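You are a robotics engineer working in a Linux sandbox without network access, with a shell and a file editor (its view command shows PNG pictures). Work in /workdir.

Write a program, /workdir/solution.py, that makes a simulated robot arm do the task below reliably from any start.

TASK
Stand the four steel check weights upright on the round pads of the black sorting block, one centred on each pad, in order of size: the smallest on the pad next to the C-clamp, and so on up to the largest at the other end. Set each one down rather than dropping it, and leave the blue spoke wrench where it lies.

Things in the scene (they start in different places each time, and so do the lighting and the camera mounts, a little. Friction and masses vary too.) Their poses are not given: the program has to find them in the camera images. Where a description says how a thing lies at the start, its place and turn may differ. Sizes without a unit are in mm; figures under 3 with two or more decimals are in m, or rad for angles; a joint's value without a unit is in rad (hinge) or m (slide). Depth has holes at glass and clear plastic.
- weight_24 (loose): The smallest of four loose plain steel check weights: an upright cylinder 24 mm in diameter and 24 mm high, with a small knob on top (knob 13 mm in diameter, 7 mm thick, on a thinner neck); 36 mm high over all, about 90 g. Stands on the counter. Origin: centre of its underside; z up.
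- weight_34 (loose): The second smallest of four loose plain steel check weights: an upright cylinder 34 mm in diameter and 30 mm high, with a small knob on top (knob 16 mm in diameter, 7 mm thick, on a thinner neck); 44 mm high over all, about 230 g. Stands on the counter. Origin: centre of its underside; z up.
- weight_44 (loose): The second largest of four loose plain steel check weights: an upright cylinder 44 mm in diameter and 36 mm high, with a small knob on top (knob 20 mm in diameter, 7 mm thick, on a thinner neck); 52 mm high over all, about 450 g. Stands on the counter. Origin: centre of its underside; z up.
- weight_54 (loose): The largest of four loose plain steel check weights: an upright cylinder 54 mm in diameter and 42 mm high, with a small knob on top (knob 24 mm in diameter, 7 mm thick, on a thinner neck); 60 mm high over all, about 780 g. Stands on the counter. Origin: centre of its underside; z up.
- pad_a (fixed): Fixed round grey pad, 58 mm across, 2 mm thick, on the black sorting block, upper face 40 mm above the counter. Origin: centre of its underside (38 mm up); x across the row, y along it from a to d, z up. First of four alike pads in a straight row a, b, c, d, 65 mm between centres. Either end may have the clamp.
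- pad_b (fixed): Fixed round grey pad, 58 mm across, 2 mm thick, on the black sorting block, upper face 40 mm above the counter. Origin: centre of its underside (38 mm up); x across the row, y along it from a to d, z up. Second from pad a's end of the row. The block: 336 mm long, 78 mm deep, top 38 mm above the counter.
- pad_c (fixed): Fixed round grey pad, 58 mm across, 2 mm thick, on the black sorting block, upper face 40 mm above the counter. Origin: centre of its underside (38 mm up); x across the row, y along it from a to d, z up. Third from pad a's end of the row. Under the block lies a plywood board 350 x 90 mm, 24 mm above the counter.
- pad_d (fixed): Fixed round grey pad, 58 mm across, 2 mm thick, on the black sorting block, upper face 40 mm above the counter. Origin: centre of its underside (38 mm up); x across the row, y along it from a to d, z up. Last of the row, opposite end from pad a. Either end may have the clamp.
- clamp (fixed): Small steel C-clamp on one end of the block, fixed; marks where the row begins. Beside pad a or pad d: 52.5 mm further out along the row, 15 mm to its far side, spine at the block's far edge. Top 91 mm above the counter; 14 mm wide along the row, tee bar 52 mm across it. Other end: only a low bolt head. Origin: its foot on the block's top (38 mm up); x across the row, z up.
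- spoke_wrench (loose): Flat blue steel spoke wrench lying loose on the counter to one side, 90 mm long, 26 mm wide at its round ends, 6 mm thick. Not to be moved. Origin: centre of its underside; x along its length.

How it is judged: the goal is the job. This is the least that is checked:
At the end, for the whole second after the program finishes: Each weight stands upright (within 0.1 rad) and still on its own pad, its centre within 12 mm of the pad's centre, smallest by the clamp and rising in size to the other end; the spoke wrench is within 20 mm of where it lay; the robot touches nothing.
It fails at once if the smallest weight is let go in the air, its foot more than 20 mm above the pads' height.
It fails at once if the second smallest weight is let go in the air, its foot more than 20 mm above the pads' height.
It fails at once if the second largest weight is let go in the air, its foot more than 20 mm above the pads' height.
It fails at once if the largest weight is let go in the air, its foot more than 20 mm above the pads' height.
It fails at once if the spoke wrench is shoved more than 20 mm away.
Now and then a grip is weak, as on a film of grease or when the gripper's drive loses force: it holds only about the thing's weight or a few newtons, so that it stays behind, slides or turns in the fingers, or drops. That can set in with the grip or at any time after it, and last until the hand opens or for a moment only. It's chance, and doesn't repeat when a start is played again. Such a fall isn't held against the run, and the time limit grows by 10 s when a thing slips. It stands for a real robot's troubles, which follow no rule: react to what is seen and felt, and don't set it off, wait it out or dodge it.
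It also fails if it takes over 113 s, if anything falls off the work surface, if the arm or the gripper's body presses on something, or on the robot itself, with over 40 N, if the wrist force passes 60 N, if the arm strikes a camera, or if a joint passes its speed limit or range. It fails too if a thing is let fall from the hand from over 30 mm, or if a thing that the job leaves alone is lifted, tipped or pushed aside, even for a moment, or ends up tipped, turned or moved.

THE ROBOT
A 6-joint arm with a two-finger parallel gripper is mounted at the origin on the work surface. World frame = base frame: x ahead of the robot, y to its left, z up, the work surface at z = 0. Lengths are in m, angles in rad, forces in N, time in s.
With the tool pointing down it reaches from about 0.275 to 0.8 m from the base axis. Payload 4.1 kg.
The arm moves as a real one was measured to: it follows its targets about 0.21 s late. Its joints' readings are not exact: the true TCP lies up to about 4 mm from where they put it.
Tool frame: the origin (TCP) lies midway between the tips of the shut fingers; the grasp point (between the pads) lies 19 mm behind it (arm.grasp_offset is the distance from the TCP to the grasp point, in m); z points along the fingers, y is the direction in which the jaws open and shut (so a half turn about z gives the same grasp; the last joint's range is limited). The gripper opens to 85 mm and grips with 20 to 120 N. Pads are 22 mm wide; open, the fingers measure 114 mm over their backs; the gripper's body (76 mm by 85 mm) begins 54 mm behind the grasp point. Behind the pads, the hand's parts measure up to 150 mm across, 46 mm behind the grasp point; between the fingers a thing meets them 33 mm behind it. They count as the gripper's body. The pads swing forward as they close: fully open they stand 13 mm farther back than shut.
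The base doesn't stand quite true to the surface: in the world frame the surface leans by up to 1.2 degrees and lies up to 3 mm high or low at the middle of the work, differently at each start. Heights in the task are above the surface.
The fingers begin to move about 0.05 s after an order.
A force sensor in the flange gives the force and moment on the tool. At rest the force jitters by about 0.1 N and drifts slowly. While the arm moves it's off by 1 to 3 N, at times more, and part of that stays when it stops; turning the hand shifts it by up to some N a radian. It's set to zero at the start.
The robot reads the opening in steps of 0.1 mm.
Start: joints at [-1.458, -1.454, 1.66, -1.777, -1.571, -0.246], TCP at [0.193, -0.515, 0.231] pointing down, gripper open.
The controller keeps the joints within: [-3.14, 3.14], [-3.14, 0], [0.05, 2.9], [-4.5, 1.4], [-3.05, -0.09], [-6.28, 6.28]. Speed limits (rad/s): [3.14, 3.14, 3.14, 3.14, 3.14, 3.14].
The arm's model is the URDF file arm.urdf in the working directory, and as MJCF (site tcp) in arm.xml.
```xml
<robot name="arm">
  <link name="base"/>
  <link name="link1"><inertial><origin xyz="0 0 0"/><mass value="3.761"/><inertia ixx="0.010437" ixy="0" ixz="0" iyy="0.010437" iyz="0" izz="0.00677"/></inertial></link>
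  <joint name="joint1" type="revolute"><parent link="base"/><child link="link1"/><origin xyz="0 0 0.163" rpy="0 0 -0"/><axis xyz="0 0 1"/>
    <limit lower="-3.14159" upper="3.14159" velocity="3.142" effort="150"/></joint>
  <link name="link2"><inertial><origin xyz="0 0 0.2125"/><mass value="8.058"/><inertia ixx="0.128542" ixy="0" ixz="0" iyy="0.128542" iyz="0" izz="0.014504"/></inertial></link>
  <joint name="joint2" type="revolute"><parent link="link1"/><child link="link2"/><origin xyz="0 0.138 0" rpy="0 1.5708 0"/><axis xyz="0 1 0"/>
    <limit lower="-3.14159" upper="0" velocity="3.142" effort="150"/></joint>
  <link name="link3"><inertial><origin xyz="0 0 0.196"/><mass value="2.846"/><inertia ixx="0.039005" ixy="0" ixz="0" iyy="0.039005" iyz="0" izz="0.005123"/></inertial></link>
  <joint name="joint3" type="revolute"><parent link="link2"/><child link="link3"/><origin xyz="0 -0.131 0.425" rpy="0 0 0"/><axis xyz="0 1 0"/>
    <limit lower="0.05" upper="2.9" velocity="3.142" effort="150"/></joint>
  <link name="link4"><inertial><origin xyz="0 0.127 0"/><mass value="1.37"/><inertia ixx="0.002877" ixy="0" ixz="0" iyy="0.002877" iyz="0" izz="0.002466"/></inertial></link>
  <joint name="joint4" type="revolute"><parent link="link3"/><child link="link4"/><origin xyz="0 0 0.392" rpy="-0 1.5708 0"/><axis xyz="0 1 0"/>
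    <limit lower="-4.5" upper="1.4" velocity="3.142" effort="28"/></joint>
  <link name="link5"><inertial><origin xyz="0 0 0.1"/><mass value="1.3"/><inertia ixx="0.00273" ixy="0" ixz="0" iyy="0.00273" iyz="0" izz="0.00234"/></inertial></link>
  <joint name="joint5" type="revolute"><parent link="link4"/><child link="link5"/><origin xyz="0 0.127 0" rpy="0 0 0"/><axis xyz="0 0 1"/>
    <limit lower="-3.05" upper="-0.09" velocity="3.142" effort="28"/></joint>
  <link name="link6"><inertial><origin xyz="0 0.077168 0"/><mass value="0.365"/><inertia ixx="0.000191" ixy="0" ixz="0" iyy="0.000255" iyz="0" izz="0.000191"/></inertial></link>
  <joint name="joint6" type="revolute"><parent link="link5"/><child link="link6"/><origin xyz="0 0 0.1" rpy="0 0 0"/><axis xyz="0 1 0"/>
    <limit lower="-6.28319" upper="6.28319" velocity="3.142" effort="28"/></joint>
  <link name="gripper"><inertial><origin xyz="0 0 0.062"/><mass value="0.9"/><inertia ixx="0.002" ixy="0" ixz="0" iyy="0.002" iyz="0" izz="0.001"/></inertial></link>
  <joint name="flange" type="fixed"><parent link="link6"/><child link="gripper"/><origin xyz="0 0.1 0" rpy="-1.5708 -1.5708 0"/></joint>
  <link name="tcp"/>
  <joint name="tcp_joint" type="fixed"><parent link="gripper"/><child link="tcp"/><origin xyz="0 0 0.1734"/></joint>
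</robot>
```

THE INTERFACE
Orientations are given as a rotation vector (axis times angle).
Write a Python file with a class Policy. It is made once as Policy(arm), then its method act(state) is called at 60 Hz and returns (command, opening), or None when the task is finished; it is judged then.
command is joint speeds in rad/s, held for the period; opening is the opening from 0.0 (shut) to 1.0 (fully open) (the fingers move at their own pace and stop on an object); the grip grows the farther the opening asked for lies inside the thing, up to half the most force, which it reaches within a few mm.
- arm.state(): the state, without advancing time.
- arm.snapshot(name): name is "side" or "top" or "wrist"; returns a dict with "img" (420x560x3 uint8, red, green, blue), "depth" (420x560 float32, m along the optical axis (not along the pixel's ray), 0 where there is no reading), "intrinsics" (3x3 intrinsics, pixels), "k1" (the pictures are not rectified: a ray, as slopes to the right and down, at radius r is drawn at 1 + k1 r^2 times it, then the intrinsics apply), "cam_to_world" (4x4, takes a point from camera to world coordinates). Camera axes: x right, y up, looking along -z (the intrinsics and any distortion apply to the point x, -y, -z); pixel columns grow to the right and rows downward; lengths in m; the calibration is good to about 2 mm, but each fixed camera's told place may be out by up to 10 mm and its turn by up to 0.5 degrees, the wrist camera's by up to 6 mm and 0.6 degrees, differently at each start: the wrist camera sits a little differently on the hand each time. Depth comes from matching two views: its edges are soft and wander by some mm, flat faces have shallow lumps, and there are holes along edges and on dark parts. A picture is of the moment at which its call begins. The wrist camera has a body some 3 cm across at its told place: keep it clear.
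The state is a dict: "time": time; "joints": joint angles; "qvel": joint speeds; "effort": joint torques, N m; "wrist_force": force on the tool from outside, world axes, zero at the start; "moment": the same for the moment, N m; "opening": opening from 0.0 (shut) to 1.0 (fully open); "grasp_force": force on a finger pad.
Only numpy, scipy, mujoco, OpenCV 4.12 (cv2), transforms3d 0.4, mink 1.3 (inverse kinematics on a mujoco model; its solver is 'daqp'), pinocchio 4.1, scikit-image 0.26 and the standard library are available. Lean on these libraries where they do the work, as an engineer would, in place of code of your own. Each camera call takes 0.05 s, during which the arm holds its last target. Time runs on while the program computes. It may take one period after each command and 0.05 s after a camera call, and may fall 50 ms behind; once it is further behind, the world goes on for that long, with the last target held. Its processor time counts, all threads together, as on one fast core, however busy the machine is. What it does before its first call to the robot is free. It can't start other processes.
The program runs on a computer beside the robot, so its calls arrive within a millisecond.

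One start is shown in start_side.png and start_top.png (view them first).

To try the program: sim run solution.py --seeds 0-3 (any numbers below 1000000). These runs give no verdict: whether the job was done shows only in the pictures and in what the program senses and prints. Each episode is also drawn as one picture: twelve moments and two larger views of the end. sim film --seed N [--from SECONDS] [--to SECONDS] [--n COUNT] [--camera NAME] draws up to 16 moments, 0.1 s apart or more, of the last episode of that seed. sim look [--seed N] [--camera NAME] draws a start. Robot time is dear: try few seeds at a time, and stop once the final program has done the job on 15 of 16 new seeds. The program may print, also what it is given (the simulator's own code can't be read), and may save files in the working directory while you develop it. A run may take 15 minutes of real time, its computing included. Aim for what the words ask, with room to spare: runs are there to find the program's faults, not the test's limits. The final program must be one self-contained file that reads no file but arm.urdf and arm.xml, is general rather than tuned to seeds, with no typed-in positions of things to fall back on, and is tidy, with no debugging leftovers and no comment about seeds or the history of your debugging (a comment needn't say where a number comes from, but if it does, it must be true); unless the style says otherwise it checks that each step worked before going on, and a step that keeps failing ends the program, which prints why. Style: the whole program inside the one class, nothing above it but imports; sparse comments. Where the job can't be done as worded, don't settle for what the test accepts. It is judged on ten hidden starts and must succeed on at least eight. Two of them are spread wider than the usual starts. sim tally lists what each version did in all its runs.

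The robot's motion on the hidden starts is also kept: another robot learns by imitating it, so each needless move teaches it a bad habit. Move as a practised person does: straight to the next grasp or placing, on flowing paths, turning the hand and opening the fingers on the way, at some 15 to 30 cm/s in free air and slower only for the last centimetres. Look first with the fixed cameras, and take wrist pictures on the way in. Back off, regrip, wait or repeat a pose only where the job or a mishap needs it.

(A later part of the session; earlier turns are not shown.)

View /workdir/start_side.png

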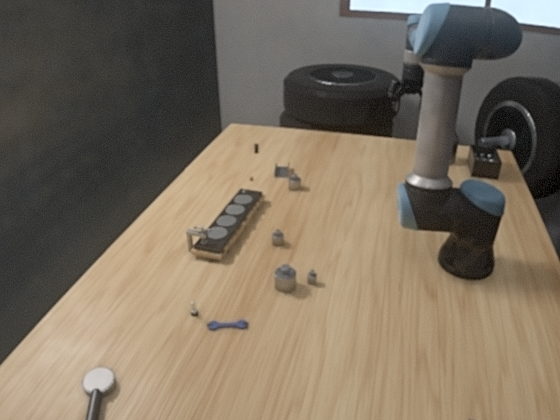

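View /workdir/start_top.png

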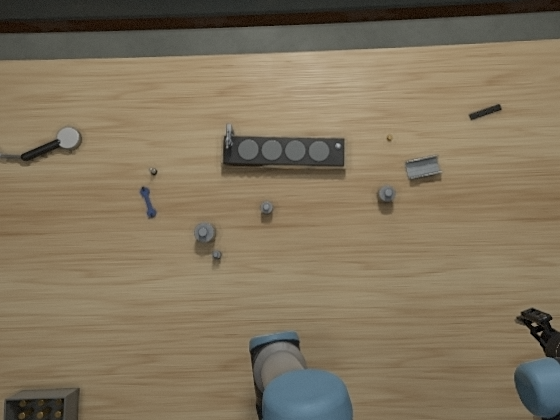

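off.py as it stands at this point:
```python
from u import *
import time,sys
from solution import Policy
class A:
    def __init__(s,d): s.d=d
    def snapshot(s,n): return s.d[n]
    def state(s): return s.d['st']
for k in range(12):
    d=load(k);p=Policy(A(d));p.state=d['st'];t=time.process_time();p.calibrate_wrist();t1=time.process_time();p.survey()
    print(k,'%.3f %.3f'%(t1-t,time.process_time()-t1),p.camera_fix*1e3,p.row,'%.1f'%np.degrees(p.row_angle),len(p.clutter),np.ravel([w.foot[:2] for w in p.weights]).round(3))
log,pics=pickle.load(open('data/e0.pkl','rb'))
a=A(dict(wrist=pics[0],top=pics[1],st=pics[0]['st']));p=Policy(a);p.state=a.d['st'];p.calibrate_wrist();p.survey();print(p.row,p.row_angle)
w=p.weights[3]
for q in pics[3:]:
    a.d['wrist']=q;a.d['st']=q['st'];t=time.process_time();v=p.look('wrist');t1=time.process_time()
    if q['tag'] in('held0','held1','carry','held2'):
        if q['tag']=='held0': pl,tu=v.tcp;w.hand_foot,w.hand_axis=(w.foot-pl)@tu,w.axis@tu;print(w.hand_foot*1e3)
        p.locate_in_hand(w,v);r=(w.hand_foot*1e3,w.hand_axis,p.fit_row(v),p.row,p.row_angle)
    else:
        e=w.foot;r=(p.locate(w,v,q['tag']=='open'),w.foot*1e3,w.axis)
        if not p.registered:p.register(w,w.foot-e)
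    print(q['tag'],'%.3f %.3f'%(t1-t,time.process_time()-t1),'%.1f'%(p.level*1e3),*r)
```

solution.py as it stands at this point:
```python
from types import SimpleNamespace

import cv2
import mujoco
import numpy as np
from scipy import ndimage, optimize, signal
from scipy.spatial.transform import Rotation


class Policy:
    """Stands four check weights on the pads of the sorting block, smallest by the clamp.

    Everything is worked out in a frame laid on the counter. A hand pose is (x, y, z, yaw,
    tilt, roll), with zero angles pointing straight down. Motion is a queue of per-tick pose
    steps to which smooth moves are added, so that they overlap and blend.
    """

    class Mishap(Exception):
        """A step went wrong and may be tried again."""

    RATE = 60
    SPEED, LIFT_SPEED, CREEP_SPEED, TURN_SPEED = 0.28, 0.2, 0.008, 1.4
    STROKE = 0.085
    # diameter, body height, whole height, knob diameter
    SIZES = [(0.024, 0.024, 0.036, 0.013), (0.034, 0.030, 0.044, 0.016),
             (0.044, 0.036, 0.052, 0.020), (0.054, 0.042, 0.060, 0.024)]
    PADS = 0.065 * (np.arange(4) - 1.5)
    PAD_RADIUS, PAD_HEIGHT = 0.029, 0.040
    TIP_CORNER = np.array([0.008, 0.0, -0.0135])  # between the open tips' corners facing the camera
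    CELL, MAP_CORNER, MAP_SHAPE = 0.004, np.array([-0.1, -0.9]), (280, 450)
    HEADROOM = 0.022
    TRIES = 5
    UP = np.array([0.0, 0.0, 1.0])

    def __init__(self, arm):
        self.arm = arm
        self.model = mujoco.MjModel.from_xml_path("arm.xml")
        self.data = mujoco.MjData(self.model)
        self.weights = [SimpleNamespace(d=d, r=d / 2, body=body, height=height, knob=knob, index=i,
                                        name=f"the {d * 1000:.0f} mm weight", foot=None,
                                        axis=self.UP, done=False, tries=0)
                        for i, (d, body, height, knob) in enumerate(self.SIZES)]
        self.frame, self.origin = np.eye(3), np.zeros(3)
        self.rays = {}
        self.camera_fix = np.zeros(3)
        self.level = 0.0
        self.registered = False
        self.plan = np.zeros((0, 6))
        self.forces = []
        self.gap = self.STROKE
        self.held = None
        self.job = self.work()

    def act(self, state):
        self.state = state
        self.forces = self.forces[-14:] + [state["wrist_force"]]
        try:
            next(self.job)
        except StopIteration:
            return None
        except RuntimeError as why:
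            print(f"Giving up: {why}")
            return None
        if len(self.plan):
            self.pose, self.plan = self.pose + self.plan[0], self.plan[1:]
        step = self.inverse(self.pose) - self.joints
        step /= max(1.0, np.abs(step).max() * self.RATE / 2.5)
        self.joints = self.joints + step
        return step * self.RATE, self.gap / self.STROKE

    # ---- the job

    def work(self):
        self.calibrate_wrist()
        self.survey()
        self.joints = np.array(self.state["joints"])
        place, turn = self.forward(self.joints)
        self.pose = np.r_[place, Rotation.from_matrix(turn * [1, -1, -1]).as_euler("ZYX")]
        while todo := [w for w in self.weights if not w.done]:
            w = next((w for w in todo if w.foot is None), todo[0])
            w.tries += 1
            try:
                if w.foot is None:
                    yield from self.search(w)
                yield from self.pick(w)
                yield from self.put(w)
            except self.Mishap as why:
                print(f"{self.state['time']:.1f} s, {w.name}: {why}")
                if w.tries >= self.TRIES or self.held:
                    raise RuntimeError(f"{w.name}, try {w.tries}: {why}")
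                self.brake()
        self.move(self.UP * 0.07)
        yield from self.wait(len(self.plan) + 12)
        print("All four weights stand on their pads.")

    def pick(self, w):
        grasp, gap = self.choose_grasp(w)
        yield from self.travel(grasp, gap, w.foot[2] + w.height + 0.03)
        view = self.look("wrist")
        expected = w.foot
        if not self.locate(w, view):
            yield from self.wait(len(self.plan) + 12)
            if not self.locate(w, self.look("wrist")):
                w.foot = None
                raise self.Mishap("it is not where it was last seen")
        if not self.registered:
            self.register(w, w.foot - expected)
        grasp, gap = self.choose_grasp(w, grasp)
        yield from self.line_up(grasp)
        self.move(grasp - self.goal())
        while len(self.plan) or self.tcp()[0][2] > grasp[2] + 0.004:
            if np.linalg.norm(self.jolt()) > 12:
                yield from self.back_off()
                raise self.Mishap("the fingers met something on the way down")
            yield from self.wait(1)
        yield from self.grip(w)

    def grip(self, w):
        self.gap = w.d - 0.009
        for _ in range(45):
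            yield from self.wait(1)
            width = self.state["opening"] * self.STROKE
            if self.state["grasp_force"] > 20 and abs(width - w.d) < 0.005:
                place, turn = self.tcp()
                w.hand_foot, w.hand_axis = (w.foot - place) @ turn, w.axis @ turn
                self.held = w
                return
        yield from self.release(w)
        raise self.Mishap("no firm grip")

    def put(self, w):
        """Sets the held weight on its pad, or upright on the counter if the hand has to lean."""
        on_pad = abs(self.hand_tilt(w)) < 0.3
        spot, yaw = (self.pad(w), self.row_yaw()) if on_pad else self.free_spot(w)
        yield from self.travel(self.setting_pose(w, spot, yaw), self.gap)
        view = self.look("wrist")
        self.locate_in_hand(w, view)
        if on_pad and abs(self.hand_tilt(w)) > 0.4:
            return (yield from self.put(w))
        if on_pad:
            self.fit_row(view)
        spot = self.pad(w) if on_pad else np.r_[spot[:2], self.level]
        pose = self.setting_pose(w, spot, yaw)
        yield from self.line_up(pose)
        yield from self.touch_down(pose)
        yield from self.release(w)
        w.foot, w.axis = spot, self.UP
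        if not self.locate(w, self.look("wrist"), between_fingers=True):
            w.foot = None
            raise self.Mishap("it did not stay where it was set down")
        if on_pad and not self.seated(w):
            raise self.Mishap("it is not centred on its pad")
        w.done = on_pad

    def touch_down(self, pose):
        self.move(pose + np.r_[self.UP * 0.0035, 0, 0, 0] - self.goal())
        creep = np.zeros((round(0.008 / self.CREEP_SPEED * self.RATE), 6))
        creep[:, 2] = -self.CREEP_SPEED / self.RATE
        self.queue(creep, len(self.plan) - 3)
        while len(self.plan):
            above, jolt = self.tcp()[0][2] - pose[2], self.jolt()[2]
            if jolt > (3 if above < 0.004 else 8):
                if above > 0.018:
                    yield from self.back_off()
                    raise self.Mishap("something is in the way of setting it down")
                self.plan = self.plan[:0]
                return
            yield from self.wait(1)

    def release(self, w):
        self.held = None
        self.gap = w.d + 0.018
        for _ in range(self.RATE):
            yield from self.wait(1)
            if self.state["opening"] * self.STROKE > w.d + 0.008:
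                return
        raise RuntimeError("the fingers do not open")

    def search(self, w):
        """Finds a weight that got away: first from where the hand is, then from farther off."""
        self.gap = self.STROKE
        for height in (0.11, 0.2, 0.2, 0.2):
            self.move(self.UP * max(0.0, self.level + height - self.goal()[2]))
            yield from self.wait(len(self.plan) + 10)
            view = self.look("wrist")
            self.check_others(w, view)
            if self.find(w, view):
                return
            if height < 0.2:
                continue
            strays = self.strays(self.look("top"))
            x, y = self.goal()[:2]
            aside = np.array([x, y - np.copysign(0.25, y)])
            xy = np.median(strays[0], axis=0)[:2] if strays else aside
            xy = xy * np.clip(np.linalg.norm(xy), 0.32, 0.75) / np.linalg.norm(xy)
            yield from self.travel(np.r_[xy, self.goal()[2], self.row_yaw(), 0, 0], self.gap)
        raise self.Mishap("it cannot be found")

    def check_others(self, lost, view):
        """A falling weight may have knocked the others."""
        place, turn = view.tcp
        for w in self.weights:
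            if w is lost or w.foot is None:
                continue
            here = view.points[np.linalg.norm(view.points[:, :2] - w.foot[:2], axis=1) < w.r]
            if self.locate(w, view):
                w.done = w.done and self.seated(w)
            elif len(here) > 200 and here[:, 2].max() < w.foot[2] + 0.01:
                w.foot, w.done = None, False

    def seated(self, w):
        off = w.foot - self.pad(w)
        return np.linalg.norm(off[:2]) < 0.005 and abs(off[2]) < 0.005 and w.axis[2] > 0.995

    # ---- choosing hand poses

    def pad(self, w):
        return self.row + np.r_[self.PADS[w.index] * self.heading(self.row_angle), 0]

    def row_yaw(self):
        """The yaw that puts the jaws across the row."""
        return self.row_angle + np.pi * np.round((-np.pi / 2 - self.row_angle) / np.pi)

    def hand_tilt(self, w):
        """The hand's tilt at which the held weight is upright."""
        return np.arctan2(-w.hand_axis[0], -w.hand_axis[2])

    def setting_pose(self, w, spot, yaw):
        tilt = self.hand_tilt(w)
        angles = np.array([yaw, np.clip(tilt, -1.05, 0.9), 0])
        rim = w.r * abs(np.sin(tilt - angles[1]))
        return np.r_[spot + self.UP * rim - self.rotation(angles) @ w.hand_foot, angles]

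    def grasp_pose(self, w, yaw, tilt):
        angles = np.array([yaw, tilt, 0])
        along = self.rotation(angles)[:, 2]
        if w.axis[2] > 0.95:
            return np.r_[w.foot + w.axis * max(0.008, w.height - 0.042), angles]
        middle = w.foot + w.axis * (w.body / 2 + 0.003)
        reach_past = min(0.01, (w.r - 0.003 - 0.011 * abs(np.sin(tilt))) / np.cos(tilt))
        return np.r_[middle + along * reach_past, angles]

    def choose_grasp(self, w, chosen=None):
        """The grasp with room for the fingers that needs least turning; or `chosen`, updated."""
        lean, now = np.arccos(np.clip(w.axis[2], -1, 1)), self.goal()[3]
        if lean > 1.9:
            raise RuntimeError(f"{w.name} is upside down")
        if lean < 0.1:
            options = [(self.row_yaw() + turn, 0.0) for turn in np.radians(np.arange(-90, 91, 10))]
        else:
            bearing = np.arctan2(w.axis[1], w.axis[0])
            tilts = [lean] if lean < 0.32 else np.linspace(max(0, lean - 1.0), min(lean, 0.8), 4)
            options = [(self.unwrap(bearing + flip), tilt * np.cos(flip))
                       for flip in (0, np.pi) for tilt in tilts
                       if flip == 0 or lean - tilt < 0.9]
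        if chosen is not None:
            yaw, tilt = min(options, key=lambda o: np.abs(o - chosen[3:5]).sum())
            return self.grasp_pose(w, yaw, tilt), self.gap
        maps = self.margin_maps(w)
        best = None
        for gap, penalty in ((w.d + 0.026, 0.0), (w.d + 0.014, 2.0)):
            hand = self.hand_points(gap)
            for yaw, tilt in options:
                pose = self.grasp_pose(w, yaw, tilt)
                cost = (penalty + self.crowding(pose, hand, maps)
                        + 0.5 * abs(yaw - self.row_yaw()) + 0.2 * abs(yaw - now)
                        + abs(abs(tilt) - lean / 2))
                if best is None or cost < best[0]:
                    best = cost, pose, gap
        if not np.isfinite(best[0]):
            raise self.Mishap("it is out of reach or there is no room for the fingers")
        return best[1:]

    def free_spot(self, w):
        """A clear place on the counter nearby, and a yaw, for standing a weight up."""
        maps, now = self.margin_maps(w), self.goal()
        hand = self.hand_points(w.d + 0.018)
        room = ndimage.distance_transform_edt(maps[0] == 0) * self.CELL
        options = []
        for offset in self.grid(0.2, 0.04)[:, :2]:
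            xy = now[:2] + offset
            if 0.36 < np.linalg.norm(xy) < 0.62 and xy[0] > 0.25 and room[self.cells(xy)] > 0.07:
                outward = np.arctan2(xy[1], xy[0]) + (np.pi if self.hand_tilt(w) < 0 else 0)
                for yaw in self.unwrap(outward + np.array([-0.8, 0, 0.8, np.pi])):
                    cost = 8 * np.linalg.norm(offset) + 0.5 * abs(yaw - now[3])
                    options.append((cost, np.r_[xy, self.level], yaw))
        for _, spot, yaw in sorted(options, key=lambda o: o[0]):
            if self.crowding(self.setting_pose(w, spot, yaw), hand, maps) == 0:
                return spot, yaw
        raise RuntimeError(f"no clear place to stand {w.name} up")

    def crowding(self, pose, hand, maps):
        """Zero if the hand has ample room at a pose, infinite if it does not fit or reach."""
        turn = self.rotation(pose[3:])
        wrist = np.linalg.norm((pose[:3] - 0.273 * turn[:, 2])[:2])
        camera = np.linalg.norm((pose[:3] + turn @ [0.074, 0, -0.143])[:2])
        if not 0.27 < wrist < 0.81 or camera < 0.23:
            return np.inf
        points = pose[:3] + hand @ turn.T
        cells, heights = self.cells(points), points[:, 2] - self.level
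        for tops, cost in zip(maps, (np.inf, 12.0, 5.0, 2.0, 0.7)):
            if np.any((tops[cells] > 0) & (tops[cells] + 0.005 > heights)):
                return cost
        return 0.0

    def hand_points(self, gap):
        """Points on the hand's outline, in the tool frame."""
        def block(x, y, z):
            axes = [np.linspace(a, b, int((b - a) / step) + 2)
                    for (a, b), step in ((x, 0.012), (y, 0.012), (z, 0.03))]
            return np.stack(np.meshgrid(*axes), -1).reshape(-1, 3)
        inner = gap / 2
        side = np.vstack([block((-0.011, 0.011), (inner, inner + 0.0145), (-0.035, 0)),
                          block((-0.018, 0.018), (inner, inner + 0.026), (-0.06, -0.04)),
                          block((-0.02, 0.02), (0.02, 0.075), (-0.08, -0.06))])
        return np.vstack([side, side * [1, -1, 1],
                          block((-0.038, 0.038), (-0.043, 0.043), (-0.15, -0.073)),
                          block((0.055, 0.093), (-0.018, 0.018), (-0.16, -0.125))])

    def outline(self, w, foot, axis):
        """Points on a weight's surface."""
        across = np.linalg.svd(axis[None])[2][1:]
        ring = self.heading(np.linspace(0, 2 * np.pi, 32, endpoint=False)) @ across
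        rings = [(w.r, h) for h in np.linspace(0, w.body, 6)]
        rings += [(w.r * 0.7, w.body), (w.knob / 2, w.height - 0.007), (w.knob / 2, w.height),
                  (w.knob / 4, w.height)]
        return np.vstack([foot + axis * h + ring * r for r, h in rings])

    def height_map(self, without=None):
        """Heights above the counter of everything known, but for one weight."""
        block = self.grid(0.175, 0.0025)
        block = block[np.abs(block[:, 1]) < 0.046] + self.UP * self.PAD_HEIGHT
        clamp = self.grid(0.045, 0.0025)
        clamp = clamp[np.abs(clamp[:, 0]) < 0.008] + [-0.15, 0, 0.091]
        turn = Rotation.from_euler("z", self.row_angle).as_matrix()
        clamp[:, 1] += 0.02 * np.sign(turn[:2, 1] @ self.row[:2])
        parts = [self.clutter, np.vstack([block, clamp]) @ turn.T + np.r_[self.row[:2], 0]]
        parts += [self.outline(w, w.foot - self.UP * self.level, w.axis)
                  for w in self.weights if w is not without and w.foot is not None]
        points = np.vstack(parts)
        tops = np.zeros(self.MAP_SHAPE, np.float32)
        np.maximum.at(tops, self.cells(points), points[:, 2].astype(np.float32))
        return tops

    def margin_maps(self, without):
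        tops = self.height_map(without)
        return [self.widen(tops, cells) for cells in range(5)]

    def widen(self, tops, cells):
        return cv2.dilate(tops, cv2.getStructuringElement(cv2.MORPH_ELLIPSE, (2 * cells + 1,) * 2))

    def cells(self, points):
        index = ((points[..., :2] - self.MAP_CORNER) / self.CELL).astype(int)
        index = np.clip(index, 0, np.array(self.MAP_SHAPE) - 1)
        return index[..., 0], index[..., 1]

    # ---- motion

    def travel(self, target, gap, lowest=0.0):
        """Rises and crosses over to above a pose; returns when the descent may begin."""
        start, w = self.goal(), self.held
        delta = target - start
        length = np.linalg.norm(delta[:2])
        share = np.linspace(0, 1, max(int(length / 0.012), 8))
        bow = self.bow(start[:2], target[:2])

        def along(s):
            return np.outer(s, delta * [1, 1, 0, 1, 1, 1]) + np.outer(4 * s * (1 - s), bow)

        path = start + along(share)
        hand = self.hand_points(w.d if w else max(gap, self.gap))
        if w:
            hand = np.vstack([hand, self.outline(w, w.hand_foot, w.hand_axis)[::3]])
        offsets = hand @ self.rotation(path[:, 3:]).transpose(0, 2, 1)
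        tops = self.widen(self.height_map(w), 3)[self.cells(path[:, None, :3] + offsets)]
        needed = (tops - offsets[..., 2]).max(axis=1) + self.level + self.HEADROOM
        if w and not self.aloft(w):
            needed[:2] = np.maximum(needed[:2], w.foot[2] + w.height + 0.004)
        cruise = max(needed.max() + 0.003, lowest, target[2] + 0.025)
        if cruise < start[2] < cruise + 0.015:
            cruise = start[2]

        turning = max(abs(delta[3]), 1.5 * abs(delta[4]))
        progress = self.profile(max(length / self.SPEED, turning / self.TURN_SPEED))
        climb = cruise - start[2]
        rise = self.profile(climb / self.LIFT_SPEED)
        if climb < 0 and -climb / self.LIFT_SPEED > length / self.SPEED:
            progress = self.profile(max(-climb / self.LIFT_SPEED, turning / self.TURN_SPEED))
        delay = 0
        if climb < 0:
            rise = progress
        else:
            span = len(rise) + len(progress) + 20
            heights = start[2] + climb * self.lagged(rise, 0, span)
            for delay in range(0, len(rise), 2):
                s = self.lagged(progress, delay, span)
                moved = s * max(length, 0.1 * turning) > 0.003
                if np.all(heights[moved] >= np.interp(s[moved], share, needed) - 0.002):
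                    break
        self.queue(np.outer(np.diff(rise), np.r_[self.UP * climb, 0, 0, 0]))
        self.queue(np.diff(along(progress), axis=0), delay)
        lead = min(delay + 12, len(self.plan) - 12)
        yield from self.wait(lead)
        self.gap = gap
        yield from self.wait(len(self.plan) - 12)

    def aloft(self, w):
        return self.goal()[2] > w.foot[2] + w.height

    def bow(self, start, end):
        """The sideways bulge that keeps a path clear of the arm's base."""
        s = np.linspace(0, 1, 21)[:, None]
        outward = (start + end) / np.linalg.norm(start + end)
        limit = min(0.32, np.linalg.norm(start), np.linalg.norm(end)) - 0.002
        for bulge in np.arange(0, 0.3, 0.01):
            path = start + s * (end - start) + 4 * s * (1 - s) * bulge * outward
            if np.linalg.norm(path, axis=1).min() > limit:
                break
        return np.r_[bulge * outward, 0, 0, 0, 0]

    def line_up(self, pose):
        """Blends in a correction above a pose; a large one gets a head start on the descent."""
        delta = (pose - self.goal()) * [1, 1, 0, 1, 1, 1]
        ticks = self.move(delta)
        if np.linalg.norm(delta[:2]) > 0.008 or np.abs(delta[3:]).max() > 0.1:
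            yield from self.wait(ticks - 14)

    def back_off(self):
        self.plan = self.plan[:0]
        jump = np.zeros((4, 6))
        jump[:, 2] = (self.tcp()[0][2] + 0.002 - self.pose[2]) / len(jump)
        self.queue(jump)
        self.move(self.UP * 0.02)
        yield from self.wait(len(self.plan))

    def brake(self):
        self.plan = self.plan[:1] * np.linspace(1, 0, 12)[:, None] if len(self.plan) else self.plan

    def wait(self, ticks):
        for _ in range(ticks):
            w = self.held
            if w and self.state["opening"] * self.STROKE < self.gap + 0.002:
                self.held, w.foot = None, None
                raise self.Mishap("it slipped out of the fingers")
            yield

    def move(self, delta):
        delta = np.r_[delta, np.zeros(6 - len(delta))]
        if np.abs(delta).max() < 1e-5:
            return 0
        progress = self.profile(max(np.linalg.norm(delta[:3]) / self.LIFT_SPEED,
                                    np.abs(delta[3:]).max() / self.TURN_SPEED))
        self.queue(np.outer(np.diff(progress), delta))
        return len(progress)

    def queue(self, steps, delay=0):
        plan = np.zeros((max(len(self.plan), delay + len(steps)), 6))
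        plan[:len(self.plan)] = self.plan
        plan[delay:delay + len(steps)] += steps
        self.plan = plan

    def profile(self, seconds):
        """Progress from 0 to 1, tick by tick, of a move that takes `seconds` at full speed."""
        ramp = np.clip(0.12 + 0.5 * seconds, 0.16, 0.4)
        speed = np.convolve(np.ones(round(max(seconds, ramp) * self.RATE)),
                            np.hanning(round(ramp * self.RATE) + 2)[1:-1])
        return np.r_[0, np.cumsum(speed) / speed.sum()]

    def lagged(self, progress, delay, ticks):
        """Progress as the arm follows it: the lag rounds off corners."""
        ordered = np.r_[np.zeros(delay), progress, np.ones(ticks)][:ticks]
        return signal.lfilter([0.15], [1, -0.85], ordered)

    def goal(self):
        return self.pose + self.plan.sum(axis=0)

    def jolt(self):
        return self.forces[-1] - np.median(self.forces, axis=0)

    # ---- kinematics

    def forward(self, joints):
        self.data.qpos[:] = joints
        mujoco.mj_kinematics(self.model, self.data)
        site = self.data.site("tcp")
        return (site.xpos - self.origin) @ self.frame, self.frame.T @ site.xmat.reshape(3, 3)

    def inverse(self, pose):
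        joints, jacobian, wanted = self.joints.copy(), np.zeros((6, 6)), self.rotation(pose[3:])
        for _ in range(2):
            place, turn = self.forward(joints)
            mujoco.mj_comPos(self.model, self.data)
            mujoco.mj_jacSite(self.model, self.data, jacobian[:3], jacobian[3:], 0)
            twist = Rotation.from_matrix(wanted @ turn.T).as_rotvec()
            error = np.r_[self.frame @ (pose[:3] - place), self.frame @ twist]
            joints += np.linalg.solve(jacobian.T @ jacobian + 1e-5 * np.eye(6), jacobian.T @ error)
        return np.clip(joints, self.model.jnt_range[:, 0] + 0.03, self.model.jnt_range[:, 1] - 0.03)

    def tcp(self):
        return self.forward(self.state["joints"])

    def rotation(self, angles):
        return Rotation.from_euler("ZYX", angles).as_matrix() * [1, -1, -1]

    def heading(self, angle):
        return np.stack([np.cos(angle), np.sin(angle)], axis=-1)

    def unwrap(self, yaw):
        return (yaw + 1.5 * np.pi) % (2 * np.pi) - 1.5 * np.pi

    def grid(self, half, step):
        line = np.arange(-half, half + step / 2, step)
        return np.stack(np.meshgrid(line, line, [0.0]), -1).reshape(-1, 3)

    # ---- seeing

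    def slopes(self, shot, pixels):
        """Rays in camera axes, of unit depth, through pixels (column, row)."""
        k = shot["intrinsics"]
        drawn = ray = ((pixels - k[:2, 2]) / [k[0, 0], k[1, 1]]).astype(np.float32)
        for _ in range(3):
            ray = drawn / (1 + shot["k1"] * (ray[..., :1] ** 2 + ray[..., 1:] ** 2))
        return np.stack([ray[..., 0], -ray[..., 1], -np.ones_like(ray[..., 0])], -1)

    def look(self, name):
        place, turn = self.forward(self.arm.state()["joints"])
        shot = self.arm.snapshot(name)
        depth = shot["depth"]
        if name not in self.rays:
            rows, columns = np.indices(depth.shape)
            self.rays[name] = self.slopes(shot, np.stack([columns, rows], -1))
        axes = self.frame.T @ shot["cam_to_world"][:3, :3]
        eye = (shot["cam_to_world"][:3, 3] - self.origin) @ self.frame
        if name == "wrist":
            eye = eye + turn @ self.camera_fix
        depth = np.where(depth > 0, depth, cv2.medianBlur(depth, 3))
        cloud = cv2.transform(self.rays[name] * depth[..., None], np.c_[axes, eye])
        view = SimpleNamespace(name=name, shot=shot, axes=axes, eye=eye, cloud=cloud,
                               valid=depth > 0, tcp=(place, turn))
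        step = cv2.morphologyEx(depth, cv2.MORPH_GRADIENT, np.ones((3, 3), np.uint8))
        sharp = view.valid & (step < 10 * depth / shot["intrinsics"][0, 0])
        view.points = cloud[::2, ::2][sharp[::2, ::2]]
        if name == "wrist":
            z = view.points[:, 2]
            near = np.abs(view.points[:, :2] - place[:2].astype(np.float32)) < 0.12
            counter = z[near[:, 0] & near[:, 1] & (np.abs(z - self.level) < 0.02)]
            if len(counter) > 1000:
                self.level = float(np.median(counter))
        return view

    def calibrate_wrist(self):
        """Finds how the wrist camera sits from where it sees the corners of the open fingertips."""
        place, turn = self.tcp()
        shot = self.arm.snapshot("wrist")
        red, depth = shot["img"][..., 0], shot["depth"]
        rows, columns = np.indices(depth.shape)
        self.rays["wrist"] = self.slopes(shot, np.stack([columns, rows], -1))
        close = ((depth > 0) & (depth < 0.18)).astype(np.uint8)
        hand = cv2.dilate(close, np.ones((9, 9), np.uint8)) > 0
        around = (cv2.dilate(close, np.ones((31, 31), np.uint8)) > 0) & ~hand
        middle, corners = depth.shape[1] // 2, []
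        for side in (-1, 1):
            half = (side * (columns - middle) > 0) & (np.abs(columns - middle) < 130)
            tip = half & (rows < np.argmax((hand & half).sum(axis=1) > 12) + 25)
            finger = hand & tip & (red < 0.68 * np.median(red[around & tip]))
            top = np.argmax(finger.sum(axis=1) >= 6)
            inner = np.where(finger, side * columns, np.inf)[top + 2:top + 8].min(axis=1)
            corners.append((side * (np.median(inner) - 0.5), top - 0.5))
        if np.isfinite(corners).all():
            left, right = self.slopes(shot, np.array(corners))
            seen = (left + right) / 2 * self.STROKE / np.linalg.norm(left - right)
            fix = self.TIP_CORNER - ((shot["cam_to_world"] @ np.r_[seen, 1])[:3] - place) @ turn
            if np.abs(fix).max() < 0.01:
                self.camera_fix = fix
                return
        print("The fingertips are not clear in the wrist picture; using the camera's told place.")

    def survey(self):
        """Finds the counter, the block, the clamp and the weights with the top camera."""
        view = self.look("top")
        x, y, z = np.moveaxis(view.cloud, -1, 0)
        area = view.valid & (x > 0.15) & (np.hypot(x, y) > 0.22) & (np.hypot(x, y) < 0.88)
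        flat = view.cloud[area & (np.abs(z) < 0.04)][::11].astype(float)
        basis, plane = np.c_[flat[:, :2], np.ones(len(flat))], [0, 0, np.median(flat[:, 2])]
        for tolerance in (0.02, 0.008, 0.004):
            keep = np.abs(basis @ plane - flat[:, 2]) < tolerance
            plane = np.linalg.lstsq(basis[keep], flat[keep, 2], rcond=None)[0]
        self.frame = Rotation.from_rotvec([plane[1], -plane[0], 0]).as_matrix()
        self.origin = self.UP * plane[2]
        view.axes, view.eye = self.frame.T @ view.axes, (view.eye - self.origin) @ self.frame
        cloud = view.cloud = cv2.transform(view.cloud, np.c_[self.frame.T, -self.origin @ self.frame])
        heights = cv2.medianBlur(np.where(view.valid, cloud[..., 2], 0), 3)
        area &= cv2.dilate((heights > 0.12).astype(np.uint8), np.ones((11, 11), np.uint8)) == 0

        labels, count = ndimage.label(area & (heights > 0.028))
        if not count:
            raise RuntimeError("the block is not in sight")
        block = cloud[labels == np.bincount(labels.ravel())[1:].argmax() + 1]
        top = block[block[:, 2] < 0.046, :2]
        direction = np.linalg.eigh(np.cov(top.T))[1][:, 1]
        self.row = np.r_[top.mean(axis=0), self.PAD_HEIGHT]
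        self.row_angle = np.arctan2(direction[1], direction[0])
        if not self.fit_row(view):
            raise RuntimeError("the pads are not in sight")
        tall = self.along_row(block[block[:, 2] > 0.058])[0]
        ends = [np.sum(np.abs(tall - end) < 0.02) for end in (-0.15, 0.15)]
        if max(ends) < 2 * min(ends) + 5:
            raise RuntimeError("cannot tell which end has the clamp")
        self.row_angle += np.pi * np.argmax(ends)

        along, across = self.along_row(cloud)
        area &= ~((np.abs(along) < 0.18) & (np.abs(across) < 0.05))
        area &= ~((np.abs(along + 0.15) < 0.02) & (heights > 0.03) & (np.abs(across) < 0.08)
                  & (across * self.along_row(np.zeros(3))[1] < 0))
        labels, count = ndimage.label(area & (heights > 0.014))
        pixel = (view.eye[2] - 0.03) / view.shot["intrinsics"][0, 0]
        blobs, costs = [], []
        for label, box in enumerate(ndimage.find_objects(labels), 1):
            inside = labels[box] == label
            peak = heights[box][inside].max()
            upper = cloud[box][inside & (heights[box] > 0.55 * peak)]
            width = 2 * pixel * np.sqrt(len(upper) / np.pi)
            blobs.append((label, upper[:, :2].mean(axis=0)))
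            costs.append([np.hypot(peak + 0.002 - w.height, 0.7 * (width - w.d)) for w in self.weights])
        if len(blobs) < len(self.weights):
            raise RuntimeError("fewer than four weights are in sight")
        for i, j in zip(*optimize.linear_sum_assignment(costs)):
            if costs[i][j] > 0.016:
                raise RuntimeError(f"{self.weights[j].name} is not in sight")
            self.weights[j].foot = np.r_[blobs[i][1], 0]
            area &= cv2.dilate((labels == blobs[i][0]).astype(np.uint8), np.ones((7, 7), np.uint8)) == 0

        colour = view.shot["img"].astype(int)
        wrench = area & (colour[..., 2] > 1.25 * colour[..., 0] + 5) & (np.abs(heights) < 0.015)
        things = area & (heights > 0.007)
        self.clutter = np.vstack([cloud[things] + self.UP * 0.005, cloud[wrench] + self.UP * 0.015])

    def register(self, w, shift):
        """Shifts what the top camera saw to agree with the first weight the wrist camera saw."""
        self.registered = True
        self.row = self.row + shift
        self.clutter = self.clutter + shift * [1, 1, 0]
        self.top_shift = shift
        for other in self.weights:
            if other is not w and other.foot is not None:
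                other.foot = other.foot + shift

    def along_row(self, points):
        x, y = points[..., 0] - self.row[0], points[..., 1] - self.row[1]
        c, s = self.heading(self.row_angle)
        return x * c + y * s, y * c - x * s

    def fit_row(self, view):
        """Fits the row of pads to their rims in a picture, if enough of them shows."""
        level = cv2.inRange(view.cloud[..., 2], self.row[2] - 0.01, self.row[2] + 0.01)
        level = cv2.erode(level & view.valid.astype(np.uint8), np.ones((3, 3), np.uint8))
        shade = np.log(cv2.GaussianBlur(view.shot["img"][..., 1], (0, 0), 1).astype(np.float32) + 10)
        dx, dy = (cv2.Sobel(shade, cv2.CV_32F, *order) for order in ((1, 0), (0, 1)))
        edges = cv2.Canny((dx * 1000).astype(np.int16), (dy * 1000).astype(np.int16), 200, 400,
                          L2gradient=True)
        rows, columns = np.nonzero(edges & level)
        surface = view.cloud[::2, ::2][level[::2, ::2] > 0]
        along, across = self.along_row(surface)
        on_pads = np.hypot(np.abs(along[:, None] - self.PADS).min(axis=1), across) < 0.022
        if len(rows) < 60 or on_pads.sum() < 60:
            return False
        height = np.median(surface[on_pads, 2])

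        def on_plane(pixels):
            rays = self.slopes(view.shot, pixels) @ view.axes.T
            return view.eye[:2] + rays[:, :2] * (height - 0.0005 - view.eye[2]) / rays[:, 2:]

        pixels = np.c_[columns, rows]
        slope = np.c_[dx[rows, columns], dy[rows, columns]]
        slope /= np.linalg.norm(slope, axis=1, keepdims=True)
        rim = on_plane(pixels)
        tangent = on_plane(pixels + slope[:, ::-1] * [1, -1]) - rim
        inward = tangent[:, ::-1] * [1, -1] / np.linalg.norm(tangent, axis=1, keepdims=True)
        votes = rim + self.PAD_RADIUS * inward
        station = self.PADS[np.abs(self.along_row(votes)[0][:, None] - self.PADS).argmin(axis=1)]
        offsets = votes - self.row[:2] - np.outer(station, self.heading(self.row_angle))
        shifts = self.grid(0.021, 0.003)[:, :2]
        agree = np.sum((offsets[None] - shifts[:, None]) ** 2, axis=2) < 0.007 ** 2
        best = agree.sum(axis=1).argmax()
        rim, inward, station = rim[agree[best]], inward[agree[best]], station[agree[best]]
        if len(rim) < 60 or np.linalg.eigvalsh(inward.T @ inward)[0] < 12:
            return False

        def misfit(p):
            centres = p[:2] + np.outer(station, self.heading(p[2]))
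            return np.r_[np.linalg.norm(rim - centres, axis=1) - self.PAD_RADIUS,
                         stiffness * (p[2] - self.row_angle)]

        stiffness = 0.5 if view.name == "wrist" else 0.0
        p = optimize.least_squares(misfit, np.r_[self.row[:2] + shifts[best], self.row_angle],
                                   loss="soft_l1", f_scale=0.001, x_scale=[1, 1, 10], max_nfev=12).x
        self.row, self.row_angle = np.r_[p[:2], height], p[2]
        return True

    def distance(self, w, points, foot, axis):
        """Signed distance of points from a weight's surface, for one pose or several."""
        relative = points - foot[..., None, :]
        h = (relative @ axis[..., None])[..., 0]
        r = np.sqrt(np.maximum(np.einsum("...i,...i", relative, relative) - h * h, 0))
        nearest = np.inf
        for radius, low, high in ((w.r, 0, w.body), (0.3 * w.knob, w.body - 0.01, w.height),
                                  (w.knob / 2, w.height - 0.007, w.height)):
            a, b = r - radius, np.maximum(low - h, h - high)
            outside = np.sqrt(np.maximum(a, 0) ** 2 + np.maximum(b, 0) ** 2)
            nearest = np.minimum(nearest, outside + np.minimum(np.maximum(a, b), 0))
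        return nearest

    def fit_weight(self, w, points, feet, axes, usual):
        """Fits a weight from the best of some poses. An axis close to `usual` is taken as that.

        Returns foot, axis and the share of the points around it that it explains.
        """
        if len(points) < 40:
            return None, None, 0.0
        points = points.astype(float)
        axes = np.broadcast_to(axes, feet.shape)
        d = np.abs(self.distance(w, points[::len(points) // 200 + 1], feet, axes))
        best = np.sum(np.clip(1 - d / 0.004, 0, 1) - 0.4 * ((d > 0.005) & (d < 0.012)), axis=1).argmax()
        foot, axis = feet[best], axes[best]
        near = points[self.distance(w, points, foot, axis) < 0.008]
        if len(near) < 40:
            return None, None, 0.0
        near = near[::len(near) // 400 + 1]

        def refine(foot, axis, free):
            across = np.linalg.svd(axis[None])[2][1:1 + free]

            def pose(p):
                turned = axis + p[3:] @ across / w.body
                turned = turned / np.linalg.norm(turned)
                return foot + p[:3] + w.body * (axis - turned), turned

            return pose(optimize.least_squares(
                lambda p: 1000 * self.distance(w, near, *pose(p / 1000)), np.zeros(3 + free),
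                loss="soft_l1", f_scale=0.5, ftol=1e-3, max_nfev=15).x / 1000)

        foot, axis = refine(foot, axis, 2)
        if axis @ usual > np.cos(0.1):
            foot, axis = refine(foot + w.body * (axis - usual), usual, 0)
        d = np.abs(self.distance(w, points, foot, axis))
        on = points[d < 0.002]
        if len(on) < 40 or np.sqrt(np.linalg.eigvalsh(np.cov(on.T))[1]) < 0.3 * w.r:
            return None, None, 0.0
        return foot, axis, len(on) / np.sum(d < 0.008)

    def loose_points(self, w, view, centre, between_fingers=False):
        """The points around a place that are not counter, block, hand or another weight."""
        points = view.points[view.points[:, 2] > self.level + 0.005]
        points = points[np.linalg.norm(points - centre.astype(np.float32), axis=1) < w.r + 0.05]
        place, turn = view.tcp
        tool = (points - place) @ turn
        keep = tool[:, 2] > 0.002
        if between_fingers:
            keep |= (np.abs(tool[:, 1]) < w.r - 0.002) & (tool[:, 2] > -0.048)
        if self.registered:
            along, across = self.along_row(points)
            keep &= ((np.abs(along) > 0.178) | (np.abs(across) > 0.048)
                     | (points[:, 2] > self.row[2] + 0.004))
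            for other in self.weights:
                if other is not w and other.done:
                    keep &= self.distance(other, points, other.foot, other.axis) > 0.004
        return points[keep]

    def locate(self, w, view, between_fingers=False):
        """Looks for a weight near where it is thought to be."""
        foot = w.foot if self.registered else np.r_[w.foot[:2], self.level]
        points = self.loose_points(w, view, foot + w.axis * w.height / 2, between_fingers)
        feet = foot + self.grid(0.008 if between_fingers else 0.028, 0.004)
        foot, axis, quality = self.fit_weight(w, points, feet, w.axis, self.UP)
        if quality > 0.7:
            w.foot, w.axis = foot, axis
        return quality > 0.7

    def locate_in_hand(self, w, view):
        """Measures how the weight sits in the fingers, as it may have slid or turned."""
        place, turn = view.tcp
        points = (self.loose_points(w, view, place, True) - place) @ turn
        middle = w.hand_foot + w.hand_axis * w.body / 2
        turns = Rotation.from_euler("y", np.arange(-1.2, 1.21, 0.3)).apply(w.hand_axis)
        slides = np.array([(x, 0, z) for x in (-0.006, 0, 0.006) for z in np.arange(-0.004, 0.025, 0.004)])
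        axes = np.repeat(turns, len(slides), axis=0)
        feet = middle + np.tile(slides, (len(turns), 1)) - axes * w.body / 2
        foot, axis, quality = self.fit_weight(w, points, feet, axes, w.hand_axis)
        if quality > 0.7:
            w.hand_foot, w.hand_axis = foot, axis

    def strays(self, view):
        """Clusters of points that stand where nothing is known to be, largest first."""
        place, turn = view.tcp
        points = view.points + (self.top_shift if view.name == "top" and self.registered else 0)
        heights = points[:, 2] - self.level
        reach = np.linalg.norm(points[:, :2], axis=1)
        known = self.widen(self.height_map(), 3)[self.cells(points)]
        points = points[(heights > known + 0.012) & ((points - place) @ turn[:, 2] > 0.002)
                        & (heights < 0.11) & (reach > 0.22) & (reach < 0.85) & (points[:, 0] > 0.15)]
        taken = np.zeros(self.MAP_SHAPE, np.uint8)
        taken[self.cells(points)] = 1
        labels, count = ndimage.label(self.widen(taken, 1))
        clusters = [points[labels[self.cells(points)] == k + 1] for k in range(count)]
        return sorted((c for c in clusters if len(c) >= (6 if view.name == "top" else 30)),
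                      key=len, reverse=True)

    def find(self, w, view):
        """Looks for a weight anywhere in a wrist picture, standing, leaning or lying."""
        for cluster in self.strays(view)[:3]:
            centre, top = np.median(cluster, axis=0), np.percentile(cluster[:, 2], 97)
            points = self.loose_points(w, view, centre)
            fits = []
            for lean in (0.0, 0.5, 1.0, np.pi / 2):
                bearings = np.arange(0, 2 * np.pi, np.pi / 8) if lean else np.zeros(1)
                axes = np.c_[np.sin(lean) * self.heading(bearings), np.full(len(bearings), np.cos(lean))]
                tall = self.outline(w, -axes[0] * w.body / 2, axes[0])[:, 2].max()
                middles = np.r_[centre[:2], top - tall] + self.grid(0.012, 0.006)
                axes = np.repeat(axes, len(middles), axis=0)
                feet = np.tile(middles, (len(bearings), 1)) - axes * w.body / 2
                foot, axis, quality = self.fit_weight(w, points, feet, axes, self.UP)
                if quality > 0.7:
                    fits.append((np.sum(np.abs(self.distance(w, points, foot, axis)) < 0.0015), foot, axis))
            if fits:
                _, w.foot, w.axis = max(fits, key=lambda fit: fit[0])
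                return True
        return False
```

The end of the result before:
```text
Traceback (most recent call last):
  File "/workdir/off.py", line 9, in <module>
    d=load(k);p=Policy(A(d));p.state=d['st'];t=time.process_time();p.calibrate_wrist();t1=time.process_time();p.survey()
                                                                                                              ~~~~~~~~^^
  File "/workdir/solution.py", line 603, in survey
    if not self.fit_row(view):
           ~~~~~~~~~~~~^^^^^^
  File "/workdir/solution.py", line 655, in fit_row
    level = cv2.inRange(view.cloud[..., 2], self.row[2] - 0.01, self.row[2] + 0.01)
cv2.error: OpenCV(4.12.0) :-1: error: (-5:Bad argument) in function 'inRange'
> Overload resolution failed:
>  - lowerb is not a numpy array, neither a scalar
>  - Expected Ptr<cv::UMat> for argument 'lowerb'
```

```bash
cd /workdir; python - <<'E'
s=open('solution.py').read()
s=s.replace("""        level = cv2.inRange(view.cloud[..., 2], self.row[2] - 0.01, self.row[2] + 0.01)
        level = cv2.erode(level & view.valid.astype(np.uint8), np.ones((3, 3), np.uint8))
""","""        level = view.valid & (np.abs(view.cloud[..., 2] - float(self.row[2])) < 0.01)
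        level = cv2.erode(level.astype(np.uint8), np.ones((3, 3), np.uint8))
""").replace("top = block[block[:, 2] < 0.046, :2]","top = block[block[:, 2] < 0.046, :2].astype(float)")
open('solution.py','w').write(s)
E
OMP_NUM_THREADS=1 OPENBLAS_NUM_THREADS=1 python off.py
```

```text
0 0.156 0.243 [3.0393 2.9066 1.2713] [0.5989 0.0247 0.0392] 287.8 337 [ 0.432 -0.031  0.473  0.059  0.493 -0.228  0.495  0.352]
1 0.027 0.103 [ 4.973  -2.0977 -0.3151] [ 0.6238 -0.0629  0.0402] 233.5 292 [ 0.484 -0.034  0.554 -0.322  0.443  0.053  0.433  0.224]
2 0.168 0.205 [ 0.4797 -1.3837  2.5484] [0.619  0.042  0.0404] 121.3 355 [ 0.531 -0.205  0.422  0.26   0.431 -0.358  0.45   0.092]
3 0.134 0.255 [-0.6049 -1.1885 -4.3846] [ 0.6463 -0.0382  0.0399] 80.1 410 [ 0.485 -0.081  0.444 -0.198  0.441 -0.016  0.356  0.243]
4 0.240 0.381 [-3.5647 -2.8342 -2.1987] [ 0.6214 -0.0825  0.04  ] 68.9 299 [ 0.398 -0.16   0.416  0.324  0.473  0.008  0.545  0.165]
5 0.361 0.251 [ 0.8605 -2.8111  4.333 ] [ 0.5612 -0.0032  0.0405] 259.7 428 [ 0.468  0.076  0.527  0.279  0.524 -0.33   0.412 -0.174]
6 0.286 0.320 [0.6362 0.332  1.7467] [0.6511 0.0026 0.0394] 270.2 419 [ 0.526 -0.023  0.411  0.101  0.422  0.246  0.336 -0.262]
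7 0.272 0.404 [1.7572 0.7858 2.1286] [0.6601 0.0389 0.0409] 283.6 437 [ 0.498 -0.154  0.524  0.21   0.43  -0.131  0.399  0.249]
8 0.290 0.347 [ 0.8487 -3.5523  1.8359] [0.6223 0.019  0.0401] 97.0 327 [ 0.464 -0.166  0.487 -0.021  0.465  0.269  0.51   0.051]
9 0.276 0.364 [ 4.6005  2.569  -2.6632] [0.6344 0.035  0.0404] 87.4 221 [ 0.494 -0.044  0.353  0.248  0.336 -0.367  0.429  0.071]
10 0.167 0.322 [ 5.6103 -2.959  -1.4744] [0.6671 0.0107 0.0398] 84.9 426 [ 0.511  0.038  0.486 -0.346  0.436 -0.01   0.346  0.333]
11 0.289 0.327 [-1.5294 -0.6989  4.3855] [0.6521 0.0485 0.0404] 65.4 343 [ 0.553  0.145  0.549  0.062  0.384 -0.282  0.542 -0.177]
[ 0.6464 -0.0381  0.0399] 1.4003552881100887
a 0.007 0.012 5.0 True [355.2364 240.9376   5.3152] [0. 0. 1.]
b 0.006 0.015 4.9 True [354.0594 237.8996   5.3733] [0. 0. 1.]
c 0.006 0.011 4.8 True [356.7117 237.0754   5.3669] [0. 0. 1.]
down 0.006 0.011 5.2 True [355.278  240.7656   5.4529] [0. 0. 1.]
open 0.006 0.009 6.0 True [355.4686 240.6401   6.3306] [0. 0. 1.]
[-1.281   1.4093 14.8178]
held0 0.007 0.022 5.9 [-1.3863  0.6248 14.8781] [-0.0033 -0.0149 -0.9999] False [ 0.6468 -0.0382  0.0452] 1.4003552881100887
held1 0.006 0.021 5.2 [-1.2911  0.2174 15.0025] [-0.0033 -0.0149 -0.9999] False [ 0.6468 -0.0382  0.0452] 1.4003552881100887
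carry 0.006 0.036 5.3 [-1.2738  0.589  14.9419] [-0.0033 -0.0149 -0.9999] True [ 0.6527 -0.0364  0.0459] 1.407322425477053
held2 0.006 0.037 5.8 [-1.3133  0.5829 15.0978] [-0.0033 -0.0149 -0.9999] True [ 0.6505 -0.0362  0.0463] 1.4149069435404709
end 0.006 0.014 5.0 True [358.912  240.4222   5.3187] [0. 0. 1.]
```

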